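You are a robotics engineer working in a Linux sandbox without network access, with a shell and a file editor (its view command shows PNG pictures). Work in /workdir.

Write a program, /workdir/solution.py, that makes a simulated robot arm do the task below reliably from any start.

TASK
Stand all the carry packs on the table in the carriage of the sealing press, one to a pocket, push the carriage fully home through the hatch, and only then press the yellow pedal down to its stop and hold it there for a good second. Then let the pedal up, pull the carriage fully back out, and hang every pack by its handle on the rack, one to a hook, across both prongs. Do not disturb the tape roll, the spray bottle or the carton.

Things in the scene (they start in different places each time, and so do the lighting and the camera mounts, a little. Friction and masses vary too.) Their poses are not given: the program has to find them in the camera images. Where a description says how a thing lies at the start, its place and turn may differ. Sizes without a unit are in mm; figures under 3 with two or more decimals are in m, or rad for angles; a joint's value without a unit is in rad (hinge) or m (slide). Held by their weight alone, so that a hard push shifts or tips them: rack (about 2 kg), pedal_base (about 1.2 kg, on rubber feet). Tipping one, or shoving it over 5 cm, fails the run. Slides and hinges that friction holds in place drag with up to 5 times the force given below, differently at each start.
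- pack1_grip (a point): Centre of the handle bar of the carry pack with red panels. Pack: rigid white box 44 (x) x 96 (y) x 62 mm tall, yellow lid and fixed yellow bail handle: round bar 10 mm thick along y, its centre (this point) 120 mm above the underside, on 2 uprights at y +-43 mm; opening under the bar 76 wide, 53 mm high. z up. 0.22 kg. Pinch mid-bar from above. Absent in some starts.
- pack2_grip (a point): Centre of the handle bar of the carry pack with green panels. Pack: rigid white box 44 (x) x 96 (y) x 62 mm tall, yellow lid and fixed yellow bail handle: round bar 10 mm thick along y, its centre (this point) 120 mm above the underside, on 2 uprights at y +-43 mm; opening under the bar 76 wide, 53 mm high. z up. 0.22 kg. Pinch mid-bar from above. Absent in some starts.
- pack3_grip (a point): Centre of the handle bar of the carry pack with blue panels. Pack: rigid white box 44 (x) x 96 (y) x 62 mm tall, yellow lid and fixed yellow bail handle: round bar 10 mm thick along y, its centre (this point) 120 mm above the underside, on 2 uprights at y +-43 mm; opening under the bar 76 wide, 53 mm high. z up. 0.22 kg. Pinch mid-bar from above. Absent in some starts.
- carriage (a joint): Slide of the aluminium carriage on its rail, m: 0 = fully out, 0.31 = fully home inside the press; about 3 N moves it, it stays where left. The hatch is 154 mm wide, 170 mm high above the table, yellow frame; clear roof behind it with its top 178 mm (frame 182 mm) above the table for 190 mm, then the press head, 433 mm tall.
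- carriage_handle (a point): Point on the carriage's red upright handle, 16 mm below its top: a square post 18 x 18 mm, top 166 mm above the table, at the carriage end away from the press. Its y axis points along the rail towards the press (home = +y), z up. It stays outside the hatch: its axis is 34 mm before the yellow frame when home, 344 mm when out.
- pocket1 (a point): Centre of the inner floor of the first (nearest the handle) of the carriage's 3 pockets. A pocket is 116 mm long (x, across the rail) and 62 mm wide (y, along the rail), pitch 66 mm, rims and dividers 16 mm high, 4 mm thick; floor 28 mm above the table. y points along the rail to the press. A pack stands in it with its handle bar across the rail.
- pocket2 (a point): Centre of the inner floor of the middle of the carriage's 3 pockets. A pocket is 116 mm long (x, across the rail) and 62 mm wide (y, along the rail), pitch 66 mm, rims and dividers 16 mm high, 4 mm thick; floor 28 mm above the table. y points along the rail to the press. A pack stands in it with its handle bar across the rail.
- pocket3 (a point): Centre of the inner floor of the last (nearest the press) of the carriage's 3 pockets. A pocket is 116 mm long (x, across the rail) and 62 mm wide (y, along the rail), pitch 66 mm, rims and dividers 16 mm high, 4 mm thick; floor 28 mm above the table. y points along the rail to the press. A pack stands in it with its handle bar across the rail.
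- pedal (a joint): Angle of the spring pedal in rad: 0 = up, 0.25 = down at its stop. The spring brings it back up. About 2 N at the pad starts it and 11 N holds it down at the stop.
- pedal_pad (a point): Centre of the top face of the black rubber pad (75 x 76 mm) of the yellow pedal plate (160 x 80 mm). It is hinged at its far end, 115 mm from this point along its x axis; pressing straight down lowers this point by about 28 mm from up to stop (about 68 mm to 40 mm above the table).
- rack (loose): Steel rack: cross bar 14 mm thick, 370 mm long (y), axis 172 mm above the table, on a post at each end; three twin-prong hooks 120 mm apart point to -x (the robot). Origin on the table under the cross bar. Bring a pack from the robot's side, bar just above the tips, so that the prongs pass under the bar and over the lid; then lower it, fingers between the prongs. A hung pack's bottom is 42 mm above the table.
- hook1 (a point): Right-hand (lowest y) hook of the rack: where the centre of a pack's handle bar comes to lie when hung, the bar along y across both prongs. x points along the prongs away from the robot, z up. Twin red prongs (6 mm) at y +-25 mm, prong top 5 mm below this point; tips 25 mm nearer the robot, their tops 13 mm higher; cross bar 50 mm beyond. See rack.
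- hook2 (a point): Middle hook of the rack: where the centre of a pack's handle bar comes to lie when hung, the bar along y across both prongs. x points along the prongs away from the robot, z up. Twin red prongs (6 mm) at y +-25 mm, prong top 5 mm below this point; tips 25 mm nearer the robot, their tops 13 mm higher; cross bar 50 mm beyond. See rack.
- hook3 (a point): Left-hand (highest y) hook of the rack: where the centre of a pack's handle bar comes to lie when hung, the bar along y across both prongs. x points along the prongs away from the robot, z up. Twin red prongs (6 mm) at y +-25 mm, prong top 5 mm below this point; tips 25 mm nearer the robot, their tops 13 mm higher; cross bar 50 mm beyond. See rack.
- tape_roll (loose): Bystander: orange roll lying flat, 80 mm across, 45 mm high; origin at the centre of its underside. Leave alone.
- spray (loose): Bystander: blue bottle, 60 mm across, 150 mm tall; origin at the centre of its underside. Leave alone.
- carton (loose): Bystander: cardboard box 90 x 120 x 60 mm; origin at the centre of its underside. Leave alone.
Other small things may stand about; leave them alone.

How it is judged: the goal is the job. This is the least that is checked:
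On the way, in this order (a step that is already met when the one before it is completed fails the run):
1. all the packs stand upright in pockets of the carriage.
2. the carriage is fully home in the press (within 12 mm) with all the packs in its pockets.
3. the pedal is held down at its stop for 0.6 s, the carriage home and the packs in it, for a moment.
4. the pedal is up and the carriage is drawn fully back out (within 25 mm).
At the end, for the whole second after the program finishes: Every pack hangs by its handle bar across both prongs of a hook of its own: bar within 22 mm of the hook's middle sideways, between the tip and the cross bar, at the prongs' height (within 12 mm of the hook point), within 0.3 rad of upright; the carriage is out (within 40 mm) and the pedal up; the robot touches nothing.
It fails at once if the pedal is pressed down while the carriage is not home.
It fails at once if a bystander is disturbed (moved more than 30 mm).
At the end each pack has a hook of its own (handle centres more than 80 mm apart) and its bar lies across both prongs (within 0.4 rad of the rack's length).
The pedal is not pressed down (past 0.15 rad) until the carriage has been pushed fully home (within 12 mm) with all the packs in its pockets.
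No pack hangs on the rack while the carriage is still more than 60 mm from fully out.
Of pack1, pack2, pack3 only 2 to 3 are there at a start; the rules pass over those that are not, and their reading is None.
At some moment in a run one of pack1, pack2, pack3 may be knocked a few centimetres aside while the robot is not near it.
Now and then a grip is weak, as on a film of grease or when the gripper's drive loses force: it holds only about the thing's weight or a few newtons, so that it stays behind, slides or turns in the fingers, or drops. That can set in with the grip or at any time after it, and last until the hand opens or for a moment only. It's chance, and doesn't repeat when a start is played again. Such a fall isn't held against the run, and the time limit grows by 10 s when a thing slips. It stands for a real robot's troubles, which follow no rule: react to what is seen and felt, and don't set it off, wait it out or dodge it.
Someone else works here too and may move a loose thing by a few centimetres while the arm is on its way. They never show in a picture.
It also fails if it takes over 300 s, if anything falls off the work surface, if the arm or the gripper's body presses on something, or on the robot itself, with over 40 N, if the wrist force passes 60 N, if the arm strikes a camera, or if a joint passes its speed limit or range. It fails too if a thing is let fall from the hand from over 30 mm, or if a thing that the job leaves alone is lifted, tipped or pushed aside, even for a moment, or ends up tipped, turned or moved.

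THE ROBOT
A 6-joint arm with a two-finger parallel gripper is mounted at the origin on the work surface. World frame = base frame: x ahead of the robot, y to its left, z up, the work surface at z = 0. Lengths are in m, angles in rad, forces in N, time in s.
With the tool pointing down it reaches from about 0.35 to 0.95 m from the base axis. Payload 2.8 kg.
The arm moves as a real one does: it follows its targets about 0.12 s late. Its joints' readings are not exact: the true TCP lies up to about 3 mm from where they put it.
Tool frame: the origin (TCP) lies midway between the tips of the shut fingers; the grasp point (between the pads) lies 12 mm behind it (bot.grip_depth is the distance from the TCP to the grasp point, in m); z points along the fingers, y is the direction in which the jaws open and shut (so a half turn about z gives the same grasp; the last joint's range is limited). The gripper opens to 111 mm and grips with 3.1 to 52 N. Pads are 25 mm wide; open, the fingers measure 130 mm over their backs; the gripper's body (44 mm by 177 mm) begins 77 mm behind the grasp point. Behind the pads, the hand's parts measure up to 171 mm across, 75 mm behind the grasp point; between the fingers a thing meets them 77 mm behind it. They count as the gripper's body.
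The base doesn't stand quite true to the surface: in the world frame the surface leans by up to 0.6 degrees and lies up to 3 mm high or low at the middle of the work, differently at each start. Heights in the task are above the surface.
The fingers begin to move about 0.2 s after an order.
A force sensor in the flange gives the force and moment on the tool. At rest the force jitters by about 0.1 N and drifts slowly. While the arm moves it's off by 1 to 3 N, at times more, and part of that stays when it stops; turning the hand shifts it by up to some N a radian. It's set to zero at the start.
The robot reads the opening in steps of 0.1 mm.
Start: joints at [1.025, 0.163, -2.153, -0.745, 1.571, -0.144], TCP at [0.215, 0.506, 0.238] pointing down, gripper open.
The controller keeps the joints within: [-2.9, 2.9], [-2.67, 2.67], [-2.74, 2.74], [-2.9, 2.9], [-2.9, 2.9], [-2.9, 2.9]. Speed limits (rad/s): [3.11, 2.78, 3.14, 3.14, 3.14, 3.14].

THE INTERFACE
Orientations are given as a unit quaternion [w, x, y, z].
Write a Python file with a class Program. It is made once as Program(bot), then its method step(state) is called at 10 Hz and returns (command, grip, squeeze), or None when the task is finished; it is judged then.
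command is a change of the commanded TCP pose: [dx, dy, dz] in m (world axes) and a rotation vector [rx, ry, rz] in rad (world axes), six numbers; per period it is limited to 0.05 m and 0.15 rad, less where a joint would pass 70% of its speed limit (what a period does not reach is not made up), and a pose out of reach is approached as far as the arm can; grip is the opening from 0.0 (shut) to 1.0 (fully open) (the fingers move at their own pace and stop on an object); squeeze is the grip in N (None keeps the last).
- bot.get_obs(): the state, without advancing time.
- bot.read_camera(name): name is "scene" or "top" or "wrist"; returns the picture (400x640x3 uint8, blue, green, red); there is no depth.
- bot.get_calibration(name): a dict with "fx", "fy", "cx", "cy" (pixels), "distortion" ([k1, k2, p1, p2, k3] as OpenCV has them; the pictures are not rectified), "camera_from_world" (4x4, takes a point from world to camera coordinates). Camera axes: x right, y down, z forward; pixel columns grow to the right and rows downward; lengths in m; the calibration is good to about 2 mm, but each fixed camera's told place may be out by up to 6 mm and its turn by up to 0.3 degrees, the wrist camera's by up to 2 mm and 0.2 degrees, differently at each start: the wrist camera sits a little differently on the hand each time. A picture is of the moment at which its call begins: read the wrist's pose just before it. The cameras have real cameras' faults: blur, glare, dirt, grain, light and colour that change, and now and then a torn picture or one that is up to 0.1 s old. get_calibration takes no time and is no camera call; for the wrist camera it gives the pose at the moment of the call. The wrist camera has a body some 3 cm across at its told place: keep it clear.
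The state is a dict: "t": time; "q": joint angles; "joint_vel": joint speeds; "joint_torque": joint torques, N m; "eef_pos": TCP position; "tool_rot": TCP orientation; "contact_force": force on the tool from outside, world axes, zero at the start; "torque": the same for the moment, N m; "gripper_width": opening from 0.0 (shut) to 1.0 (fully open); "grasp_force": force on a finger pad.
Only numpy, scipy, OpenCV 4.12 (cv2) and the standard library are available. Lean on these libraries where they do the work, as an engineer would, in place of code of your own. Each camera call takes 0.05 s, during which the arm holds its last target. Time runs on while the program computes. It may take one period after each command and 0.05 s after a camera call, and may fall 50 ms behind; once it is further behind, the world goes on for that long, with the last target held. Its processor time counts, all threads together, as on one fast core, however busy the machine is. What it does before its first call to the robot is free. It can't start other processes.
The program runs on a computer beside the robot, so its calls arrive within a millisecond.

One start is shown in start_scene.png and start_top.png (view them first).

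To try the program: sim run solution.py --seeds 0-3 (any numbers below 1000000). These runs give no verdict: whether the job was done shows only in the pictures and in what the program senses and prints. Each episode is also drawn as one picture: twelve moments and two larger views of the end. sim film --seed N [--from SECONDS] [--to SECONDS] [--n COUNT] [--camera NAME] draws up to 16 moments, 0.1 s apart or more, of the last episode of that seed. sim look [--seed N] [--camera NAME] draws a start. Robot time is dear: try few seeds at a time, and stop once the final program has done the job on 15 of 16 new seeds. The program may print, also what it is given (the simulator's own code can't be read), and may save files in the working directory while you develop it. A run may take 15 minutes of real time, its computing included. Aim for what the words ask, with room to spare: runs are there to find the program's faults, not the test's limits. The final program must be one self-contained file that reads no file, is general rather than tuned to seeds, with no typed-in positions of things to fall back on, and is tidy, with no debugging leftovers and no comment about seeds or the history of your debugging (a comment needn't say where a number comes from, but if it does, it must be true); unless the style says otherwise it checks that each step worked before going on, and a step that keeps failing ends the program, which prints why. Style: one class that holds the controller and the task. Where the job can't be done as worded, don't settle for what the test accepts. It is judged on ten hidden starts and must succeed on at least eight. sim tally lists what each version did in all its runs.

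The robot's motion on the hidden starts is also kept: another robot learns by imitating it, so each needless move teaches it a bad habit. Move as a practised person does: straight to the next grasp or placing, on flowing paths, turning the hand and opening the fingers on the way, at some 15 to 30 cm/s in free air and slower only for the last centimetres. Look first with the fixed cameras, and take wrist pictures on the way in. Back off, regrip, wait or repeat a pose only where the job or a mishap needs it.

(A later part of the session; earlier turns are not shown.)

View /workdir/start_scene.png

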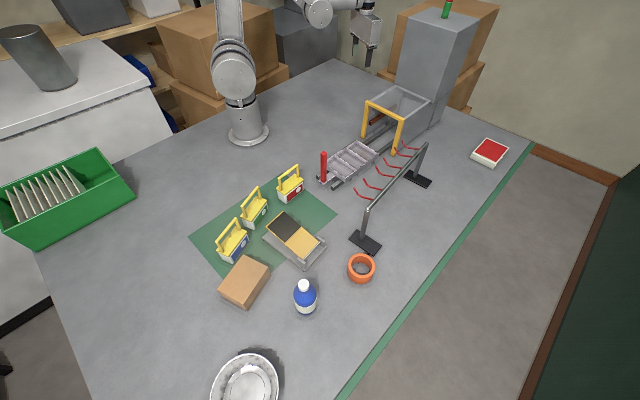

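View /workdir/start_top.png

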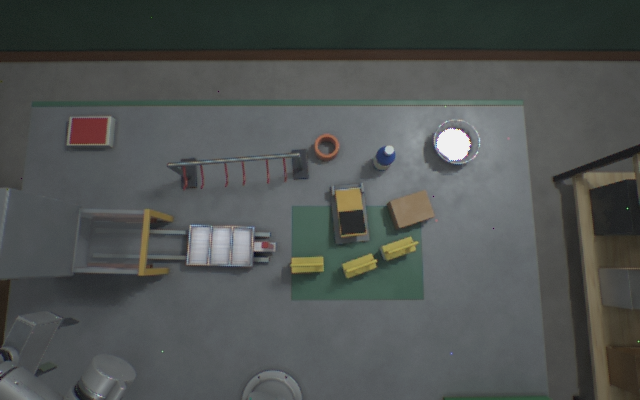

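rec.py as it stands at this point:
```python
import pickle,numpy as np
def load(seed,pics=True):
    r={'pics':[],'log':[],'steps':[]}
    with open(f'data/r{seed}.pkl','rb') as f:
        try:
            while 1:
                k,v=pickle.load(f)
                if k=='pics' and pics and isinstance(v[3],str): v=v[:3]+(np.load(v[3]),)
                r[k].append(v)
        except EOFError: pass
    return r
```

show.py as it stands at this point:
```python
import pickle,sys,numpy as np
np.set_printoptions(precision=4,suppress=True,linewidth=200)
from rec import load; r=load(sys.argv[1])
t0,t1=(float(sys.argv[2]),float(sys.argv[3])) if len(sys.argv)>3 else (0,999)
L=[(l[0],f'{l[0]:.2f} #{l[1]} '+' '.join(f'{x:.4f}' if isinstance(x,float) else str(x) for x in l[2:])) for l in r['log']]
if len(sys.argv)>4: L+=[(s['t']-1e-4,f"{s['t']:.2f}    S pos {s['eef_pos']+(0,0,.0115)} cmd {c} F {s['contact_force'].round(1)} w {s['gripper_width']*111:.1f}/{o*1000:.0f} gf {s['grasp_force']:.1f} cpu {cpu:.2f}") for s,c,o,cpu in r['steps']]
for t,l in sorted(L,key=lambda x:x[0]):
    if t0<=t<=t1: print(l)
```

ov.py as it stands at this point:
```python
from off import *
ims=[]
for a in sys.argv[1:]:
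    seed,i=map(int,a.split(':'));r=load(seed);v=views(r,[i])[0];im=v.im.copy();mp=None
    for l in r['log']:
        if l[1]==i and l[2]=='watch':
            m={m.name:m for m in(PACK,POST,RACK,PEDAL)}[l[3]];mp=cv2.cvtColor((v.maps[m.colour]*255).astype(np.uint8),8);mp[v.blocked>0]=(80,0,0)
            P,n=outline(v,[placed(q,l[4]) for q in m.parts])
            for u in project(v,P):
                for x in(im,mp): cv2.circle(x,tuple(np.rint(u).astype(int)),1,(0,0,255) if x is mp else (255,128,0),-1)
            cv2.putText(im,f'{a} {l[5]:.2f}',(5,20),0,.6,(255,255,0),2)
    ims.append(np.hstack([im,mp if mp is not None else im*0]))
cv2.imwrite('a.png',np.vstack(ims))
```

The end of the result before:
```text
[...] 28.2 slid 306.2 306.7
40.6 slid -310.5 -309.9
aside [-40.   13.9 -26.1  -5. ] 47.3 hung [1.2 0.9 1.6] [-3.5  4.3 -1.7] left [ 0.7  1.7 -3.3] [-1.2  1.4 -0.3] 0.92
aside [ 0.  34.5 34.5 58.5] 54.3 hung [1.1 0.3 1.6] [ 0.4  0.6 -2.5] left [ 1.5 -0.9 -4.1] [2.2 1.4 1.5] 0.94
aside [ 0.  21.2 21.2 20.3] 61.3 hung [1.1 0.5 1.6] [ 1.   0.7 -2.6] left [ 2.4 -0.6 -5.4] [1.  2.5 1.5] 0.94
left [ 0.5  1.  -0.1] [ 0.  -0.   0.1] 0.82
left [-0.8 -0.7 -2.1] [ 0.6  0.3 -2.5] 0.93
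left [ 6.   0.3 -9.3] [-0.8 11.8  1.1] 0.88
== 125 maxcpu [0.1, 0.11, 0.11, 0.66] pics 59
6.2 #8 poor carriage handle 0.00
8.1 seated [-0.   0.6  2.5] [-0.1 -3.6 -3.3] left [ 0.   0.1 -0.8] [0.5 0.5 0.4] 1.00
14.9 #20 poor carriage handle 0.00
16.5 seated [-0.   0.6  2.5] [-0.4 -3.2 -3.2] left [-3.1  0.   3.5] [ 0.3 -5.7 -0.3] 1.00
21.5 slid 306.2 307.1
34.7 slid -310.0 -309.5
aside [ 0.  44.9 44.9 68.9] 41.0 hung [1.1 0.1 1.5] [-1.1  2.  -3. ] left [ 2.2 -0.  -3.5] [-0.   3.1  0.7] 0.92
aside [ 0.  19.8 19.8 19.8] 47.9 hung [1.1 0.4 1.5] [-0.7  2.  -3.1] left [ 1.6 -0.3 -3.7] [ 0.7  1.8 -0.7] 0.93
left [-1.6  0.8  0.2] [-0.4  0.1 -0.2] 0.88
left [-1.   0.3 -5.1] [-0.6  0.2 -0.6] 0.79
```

```bash
cd /workdir; cat > fp.py <<'E'
import sys,numpy as np
from rec import load
for seed in sys.argv[1:]:
    r=load(seed,False);F=np.array([s[0]['contact_force'] for s in r['steps']]);T=np.array([s[0]['t'] for s in r['steps']])
    d=np.linalg.norm(F[3:]-F[:-3],axis=1);out=[];last=-9
    for i in np.flatnonzero(d>5):
        if T[i]-last>1.5: out.append([T[i+3],0])
        out[-1][1]=max(out[-1][1],d[i]);last=T[i]
    print(seed,' '.join(f'{t:.1f}s:{f:.0f}N' for t,f in out))
E
python3 fp.py 103 114 131 125; python3 show.py 114 8.4 13 s | cut -c1-165; python3 show.py 131 31.3 35 | cut -c1-130;python3 ov.py 114:14 114:16 131:17
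```

View /workdir/a.png

```text
103 26.3s:40N 32.5s:23N 39.4s:34N 44.9s:5N 58.9s:5N
114 13.2s:7N 27.8s:18N 30.2s:38N 33.9s:24N 40.5s:23N
131 8.0s:5N 25.9s:41N 31.8s:31N 38.4s:28N 50.8s:6N
125 12.9s:6N 19.3s:40N 25.4s:27N 32.5s:26N
8.40 #12 left [-0.0004  0.0006 -0.0034] [-0.0002 -0.0003  0.0028] 1.0000
8.40 #13 glance pack [ 0.      0.0001  0.     -0.0028  0.      0.    ] 0.9672
8.40 #13 glance pack [-0.0001  0.      0.      0.0058  0.      0.    ] 0.9464
8.60    S pos [0.4696 0.2173 0.1683] cmd [0.4712 0.1896 0.1875 0.0656 0.     0.    ] F [-1.4 -2.2 -0.1] w 36.0/36 gf 0.0 cpu 0.00
8.70    S pos [0.4679 0.2121 0.1758] cmd [0.4708 0.1618 0.1901 0.13   0.     0.    ] F [-3.  -0.8 -0.8] w 36.0/36 gf 0.0 cpu 0.00
8.80    S pos [0.4726 0.1969 0.1883] cmd [0.4703 0.1339 0.1926 0.1943 0.     0.    ] F [-1.5 -0.6  0.4] w 36.0/36 gf 0.0 cpu 0.00
8.90    S pos [0.473  0.1713 0.1929] cmd [0.4699 0.106  0.1952 0.2587 0.     0.    ] F [-1.6 -1.4  0.3] w 36.0/36 gf 0.0 cpu 0.00
9.00    S pos [0.4726 0.1429 0.1948] cmd [0.4695 0.0781 0.1976 0.323  0.     0.    ] F [-1.5 -1.  -0.3] w 36.0/36 gf 0.0 cpu 0.00
9.10    S pos [0.4725 0.1146 0.1971] cmd [0.4691 0.0502 0.1992 0.3875 0.     0.    ] F [-1.1 -1.5  0.1] w 36.0/36 gf 0.0 cpu 0.00
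9.20    S pos [0.4725 0.0865 0.1997] cmd [0.4687 0.0222 0.2    0.452  0.     0.    ] F [-1.2 -1.7 -1.9] w 36.0/36 gf 0.0 cpu 0.00
9.30    S pos [0.4724 0.0583 0.2017] cmd [ 0.4682 -0.0058  0.2     0.5166  0.      0.    ] F [-2.3 -0.9  0.2] w 36.0/36 gf 0.0 cpu 0.00
9.40    S pos [0.4723 0.0301 0.2028] cmd [ 0.4678 -0.0338  0.1999  0.5812  0.      0.    ] F [-0.6 -0.6 -0.6] w 36.0/36 gf 0.0 cpu 0.00
9.50    S pos [0.4721 0.0019 0.203 ] cmd [ 0.4674 -0.0618  0.1996  0.6458  0.      0.    ] F [-1.6 -1.3 -0.1] w 36.0/36 gf 0.0 cpu 0.00
9.60    S pos [ 0.4713 -0.0262  0.2029] cmd [ 0.467  -0.0897  0.199   0.7104  0.      0.    ] F [-1.  -0.8 -0.3] w 36.0/36 gf 0.0 cpu 0.00
9.70    S pos [ 0.469  -0.0538  0.2027] cmd [ 0.4666 -0.1177  0.1982  0.775   0.      0.    ] F [-1.6 -0.8  0.4] w 36.0/36 gf 0.0 cpu 0.00
9.80    S pos [ 0.4676 -0.0814  0.2023] cmd [ 0.4662 -0.1457  0.1974  0.8396  0.      0.    ] F [ 0.5 -0.3 -1.8] w 36.0/36 gf 0.0 cpu 0.00
9.90    S pos [ 0.4676 -0.1094  0.2017] cmd [ 0.4657 -0.1737  0.1966  0.9042  0.      0.    ] F [-0.9 -0.3  0.1] w 36.0/36 gf 0.0 cpu 0.00
10.00    S pos [ 0.4674 -0.1374  0.2007] cmd [ 0.4653 -0.2017  0.1958  0.9688  0.      0.    ] F [-0.3  1.6 -0.9] w 36.0/36 gf 0.0 cpu 0.00
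10.10    S pos [ 0.4672 -0.1653  0.1998] cmd [ 0.4649 -0.2297  0.195   1.0334  0.      0.    ] F [-0.5  0.4 -0.1] w 36.0/36 gf 0.0 cpu 0.00
10.20    S pos [ 0.467  -0.1933  0.1991] cmd [ 0.4645 -0.2577  0.1942  1.098   0.      0.    ] F [-0.7  0.  -0.3] w 36.0/36 gf 0.0 cpu 0.00
10.30    S pos [ 0.4669 -0.2213  0.1984] cmd [ 0.4641 -0.2856  0.1934  1.1625  0.      0.    ] F [ 0.6  1.2 -1. ] w 36.0/36 gf 0.0 cpu 0.00
10.40    S pos [ 0.4667 -0.2493  0.1977] cmd [ 0.4637 -0.3114  0.1915  1.2221  0.      0.    ] F [ 0.5  0.9 -1.8] w 36.0/36 gf 0.0 cpu 0.06
10.40 #14 watch pack [ 0.5256 -0.3964  0.12    1.1114  0.      0.    ] 0.3864
10.55    S pos [ 0.4659 -0.2825  0.1955] cmd [ 0.4634 -0.3279  0.1848  1.2601  0.      0.    ] F [-0.7  2.2 -1.6] w 36.0/36 gf 0.0 cpu 0.08
10.55 #15 watch pack [ 0.4633 -0.335   0.12    1.2765  0.      0.    ] 0.0000
10.70    S pos [ 0.4659 -0.3072  0.1939] cmd [ 0.4633 -0.335   0.1735  1.2765  0.      0.    ] F [-0.8  0.8  0.8] w 36.0/36 gf 0.0 cpu 0.08
10.70 #16 watch pack [ 0.4618 -0.3765  0.12    1.2838  0.      0.    ] 0.4722
10.85    S pos [ 0.4641 -0.3218  0.1851] cmd [ 0.4633 -0.335   0.1613  1.2765  0.      0.    ] F [-0.3  1.7 -0.4] w 36.0/36 gf 0.0 cpu 0.06
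10.85 #17 watch pack [ 0.4564 -0.3957  0.12    1.2928  0.      0.    ] 1.0000
11.00    S pos [ 0.4639 -0.3312  0.1732] cmd [ 0.4633 -0.335   0.1542  1.2765  0.      0.    ] F [ 0.1  1.  -0.5] w 36.0/36 gf 0.0 cpu 0.05
11.00 #18 watch pack [ 0.4563 -0.3957  0.12    1.2897  0.      0.    ] 1.0000
11.15    S pos [ 0.4658 -0.3356  0.163 ] cmd [ 0.4627 -0.34    0.152   1.2777  0.      0.    ] F [0.8 1.3 0.1] w 36.0/36 gf 0.0 cpu 0.00
11.25    S pos [ 0.4655 -0.3364  0.1576] cmd [ 0.4616 -0.3499  0.152   1.2801  0.      0.    ] F [0.1 1.6 0.1] w 36.0/36 gf 0.0 cpu 0.05
11.25 #19 watch pack [ 0.4564 -0.3957  0.12    1.289   0.      0.    ] 1.0000
11.40    S pos [ 0.4624 -0.3398  0.1517] cmd [ 0.4599 -0.3648  0.152   1.2838  0.      0.    ] F [ 0.6  1.2 -0.7] w 36.0/36 gf 0.0 cpu 0.00
11.50    S pos [ 0.4606 -0.3475  0.1518] cmd [ 0.4582 -0.3797  0.152   1.2874  0.      0.    ] F [-0.3  1.5 -0.4] w 36.0/36 gf 0.0 cpu 0.05
11.50 #20 watch pack [ 0.4562 -0.3958  0.12    1.2936  0.      0.    ] 1.0000
11.65    S pos [ 0.4598 -0.3661  0.1533] cmd [ 0.457  -0.39    0.152   1.2899  0.      0.    ] F [-0.1  0.8 -0.5] w 36.0/36 gf 0.0 cpu 0.00
11.75    S pos [ 0.4585 -0.3778  0.153 ] cmd [ 0.4564 -0.3953  0.152   1.2907  0.      0.    ] F [-0.2  1.1 -0.2] w 36.0/36 gf 0.0 cpu 0.04
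11.75 #21 watch pack [ 0.4561 -0.3956  0.12    1.2949  0.      0.    ] 0.9767
11.90    S pos [ 0.4567 -0.3905  0.152 ] cmd [ 0.4563 -0.3957  0.152   1.2915  0.      0.    ] F [ 0.   0.6 -0.3] w 36.0/36 gf 0.0 cpu 0.00
12.00    S pos [ 0.4563 -0.3941  0.1522] cmd [ 0.4563 -0.3957  0.1487  1.2923  0.      0.    ] F [-0.4  0.6 -0.4] w 36.0/36 gf 0.0 cpu 0.00
12.10    S pos [ 0.4564 -0.3953  0.1523] cmd [ 0.4562 -0.3957  0.142   1.2936  0.      0.    ] F [ 0.4  1.2 -0.2] w 36.0/36 gf 0.0 cpu 0.00
12.20    S pos [ 0.456  -0.3949  0.1493] cmd [ 0.4562 -0.3957  0.132   1.2936  0.      0.    ] F [-0.   2.2 -0.9] w 36.0/36 gf 0.0 cpu 0.00
12.30    S pos [ 0.4577 -0.3968  0.1451] cmd [ 0.4562 -0.3957  0.1227  1.2936  0.      0.    ] F [-0.1  1.1  0.9] w 36.0/36 gf 0.0 cpu 0.00
12.40    S pos [ 0.4585 -0.3978  0.1361] cmd [ 0.4562 -0.3957  0.1167  1.2936  0.      0.    ] F [-0.7  1.5  0.4] w 36.0/0 gf 0.0 cpu 0.00
12.50    S pos [ 0.4571 -0.3962  0.1241] cmd [ 0.4562 -0.3957  0.114   1.2936  0.      0.    ] F [ 0.1  0.6 -0.5] w 36.0/0 gf 0.0 cpu 0.00
12.60    S pos [ 0.4563 -0.3952  0.1161] cmd [ 0.4562 -0.3957  0.114   1.2936  0.      0.    ] F [-0.9  1.4 -1.4] w 36.0/0 gf 0.0 cpu 0.00
12.70    S pos [ 0.4562 -0.3952  0.1134] cmd [ 0.4562 -0.3957  0.114   1.2936  0.      0.    ] F [-0.5  0.9  0.2] w 28.4/0 gf 0.0 cpu 0.00
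12.80    S pos [ 0.4564 -0.3954  0.1137] cmd [ 0.4562 -0.3957  0.114   1.2936  0.      0.    ] F [-0.3  1.2  0.3] w 16.7/0 gf 0.0 cpu 0.00
12.90    S pos [ 0.4564 -0.3953  0.1136] cmd [ 0.4562 -0.3957  0.119   1.2936  0.      0.    ] F [-1.3  0.9  1.9] w 9.4/0 gf 22.0 cpu 0.00
12.90 #21 picked 0.0094 [ 0.0001  0.0004 -0.0064 -0.0001 -0.0023  0.0012]
13.00    S pos [ 0.4563 -0.3953  0.1136] cmd [ 0.4562 -0.3957  0.1257  1.2936  0.      0.    ] F [-0.8  0.7  0.5] w 9.4/0 gf 22.0 cpu 0.00
31.32 #40 pedal [ 0.0034 -0.0001  0.0329  0.0014 -0.0073 -0.003 ] [-3.05   -0.1507 -0.3099]
31.43 #40 pedal [ 0.0025  0.      0.0212  0.0012 -0.0049 -0.0019] [-4.1682  0.6369  0.5026]
31.52 #40 pedal [ 0.001  -0.0001  0.0107  0.0002 -0.0023 -0.0007] [-3.4789  0.7014  1.2623]
31.62 #40 pedal [-0.0002 -0.      0.003  -0.0001 -0.0008 -0.    ] [-3.9197  0.3683  3.52  ]
31.73 #40 pedal [-0.0009 -0.0002 -0.0011 -0.0003 -0.0015 -0.0004] [-6.4768 -0.2707  4.6052]
31.82 #40 pedal [-0.0013 -0.0005 -0.004  -0.0002 -0.0032 -0.0012] [-8.067   0.9295  5.5882]
31.93 #40 pedal [-0.0019 -0.0006 -0.0076 -0.0002 -0.0036 -0.0015] [-9.0228 -0.2972  7.2152]
32.02 #40 pedal [-0.0027 -0.0008 -0.0116 -0.0003 -0.0033 -0.0014] [-8.8556  0.0852  7.1415]
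32.12 #40 pedal [-0.0034 -0.0009 -0.0152 -0.0004 -0.003  -0.0013] [-9.7362  0.1328  8.0404]
32.23 #40 pedal [-0.0038 -0.001  -0.0178 -0.0004 -0.003  -0.0012] [-8.9291  0.6693  8.4688]
32.33 #40 pedal [-0.004  -0.0011 -0.0194 -0.0003 -0.0033 -0.0013] [-8.8757  0.1448  8.6464]
32.42 #40 pedal [-0.0042 -0.0012 -0.0204 -0.0003 -0.0037 -0.0015] [-9.0044  1.2485  9.1823]
32.52 #40 pedal [-0.0043 -0.0012 -0.0214 -0.0002 -0.0041 -0.0016] [-8.4031  1.1732  9.1861]
32.62 #40 pedal [-0.0045 -0.0012 -0.0224 -0.0001 -0.0044 -0.0017] [-8.1698  1.8192  9.3512]
32.73 #40 pedal [-0.0046 -0.0013 -0.0235  0.     -0.0047 -0.0018] [-6.7485  2.3417  9.6021]
32.83 #40 pedal [-0.0048 -0.0013 -0.0246  0.0001 -0.0051 -0.0019] [-6.3539  2.7324  9.8505]
32.92 #40 pedal [-0.0049 -0.0013 -0.0256  0.0002 -0.0055 -0.0018] [-6.5093  1.9477 10.1231]
33.02 #40 pedal [-0.005  -0.0013 -0.0267  0.0002 -0.006  -0.0017] [-6.0219  3.0149 10.3092]
33.12 #40 pedal [-0.005  -0.0014 -0.0277  0.0003 -0.0068 -0.0017] [-9.2706  4.0251 15.4906]
33.23 #40 pedal [-0.005  -0.0014 -0.0282  0.0005 -0.0085 -0.0025] [-17.7673   8.1029  29.2959]
33.33 #40 pedal [-0.0049 -0.0015 -0.0284  0.0006 -0.0093 -0.0029] [-21.3513   9.7804  35.884 ]
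33.42 #40 pedal [-0.0049 -0.0015 -0.0284  0.0006 -0.0093 -0.0029] [-20.7381   9.8007  36.1259]
33.52 #40 pedal [-0.005  -0.0014 -0.0283  0.0006 -0.0086 -0.0025] [-13.5164   6.7168  32.6518]
33.62 #40 pedal [-0.0051 -0.0014 -0.0282  0.0005 -0.0083 -0.0023] [-9.9207  5.6994 29.7864]
33.73 #40 pedal [-0.0051 -0.0014 -0.0282  0.0006 -0.0082 -0.0023] [-8.3329  4.7369 28.1572]
33.83 #40 pedal [-0.0051 -0.0014 -0.0281  0.0005 -0.008  -0.0022] [-6.411   4.1883 26.1096]
33.92 #40 pedal [-0.0051 -0.0013 -0.028   0.0005 -0.0079 -0.0019] [-4.8901  2.5152 23.5887]
34.02 #40 pedal [-0.0051 -0.0013 -0.0279  0.0005 -0.0077 -0.0019] [-3.5657  1.7505 21.6736]
34.12 #40 pedal [-0.0051 -0.0013 -0.0279  0.0005 -0.0076 -0.0018] [-1.8945  1.3781 20.186 ]
34.23 #40 pedal [-0.0052 -0.0013 -0.0278  0.0005 -0.0075 -0.0018] [-1.0574  1.1229 19.2114]
34.33 #40 pedal [-0.0052 -0.0013 -0.0278  0.0006 -0.0075 -0.0017] [-0.5327  0.9825 18.4417]
34.42 #40 pedal [-0.0052 -0.0013 -0.0278  0.0005 -0.0075 -0.0017] [-0.2176  0.9557 18.4074]
34.52 #40 pedal [-0.0052 -0.0013 -0.0278  0.0005 -0.0075 -0.0017] [-0.1094  1.0814 18.4475]
34.52 #40 pedal [-0.0052 -0.0013 -0.0278  0.0005 -0.0075 -0.0017] [-0.1094  1.0814 18.4475]
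34.62 #40 pedal [-0.0052 -0.0013 -0.0277  0.0005 -0.0071 -0.0015] [ 4.7929 -0.9273 15.8652]
34.73 #40 pedal [-0.006  -0.0009 -0.0266  0.0005 -0.003   0.0003] [ 4.9389 -2.3088  8.4625]
34.83 #40 pedal [-0.0056 -0.0009 -0.0216  0.0005 -0.0006  0.0023] [ 4.7132 -0.1123  7.1836]
34.92 #40 pedal [-0.005  -0.0009 -0.013  -0.0012  0.0014  0.0042] [1.7302 2.4706 3.222 ]
```

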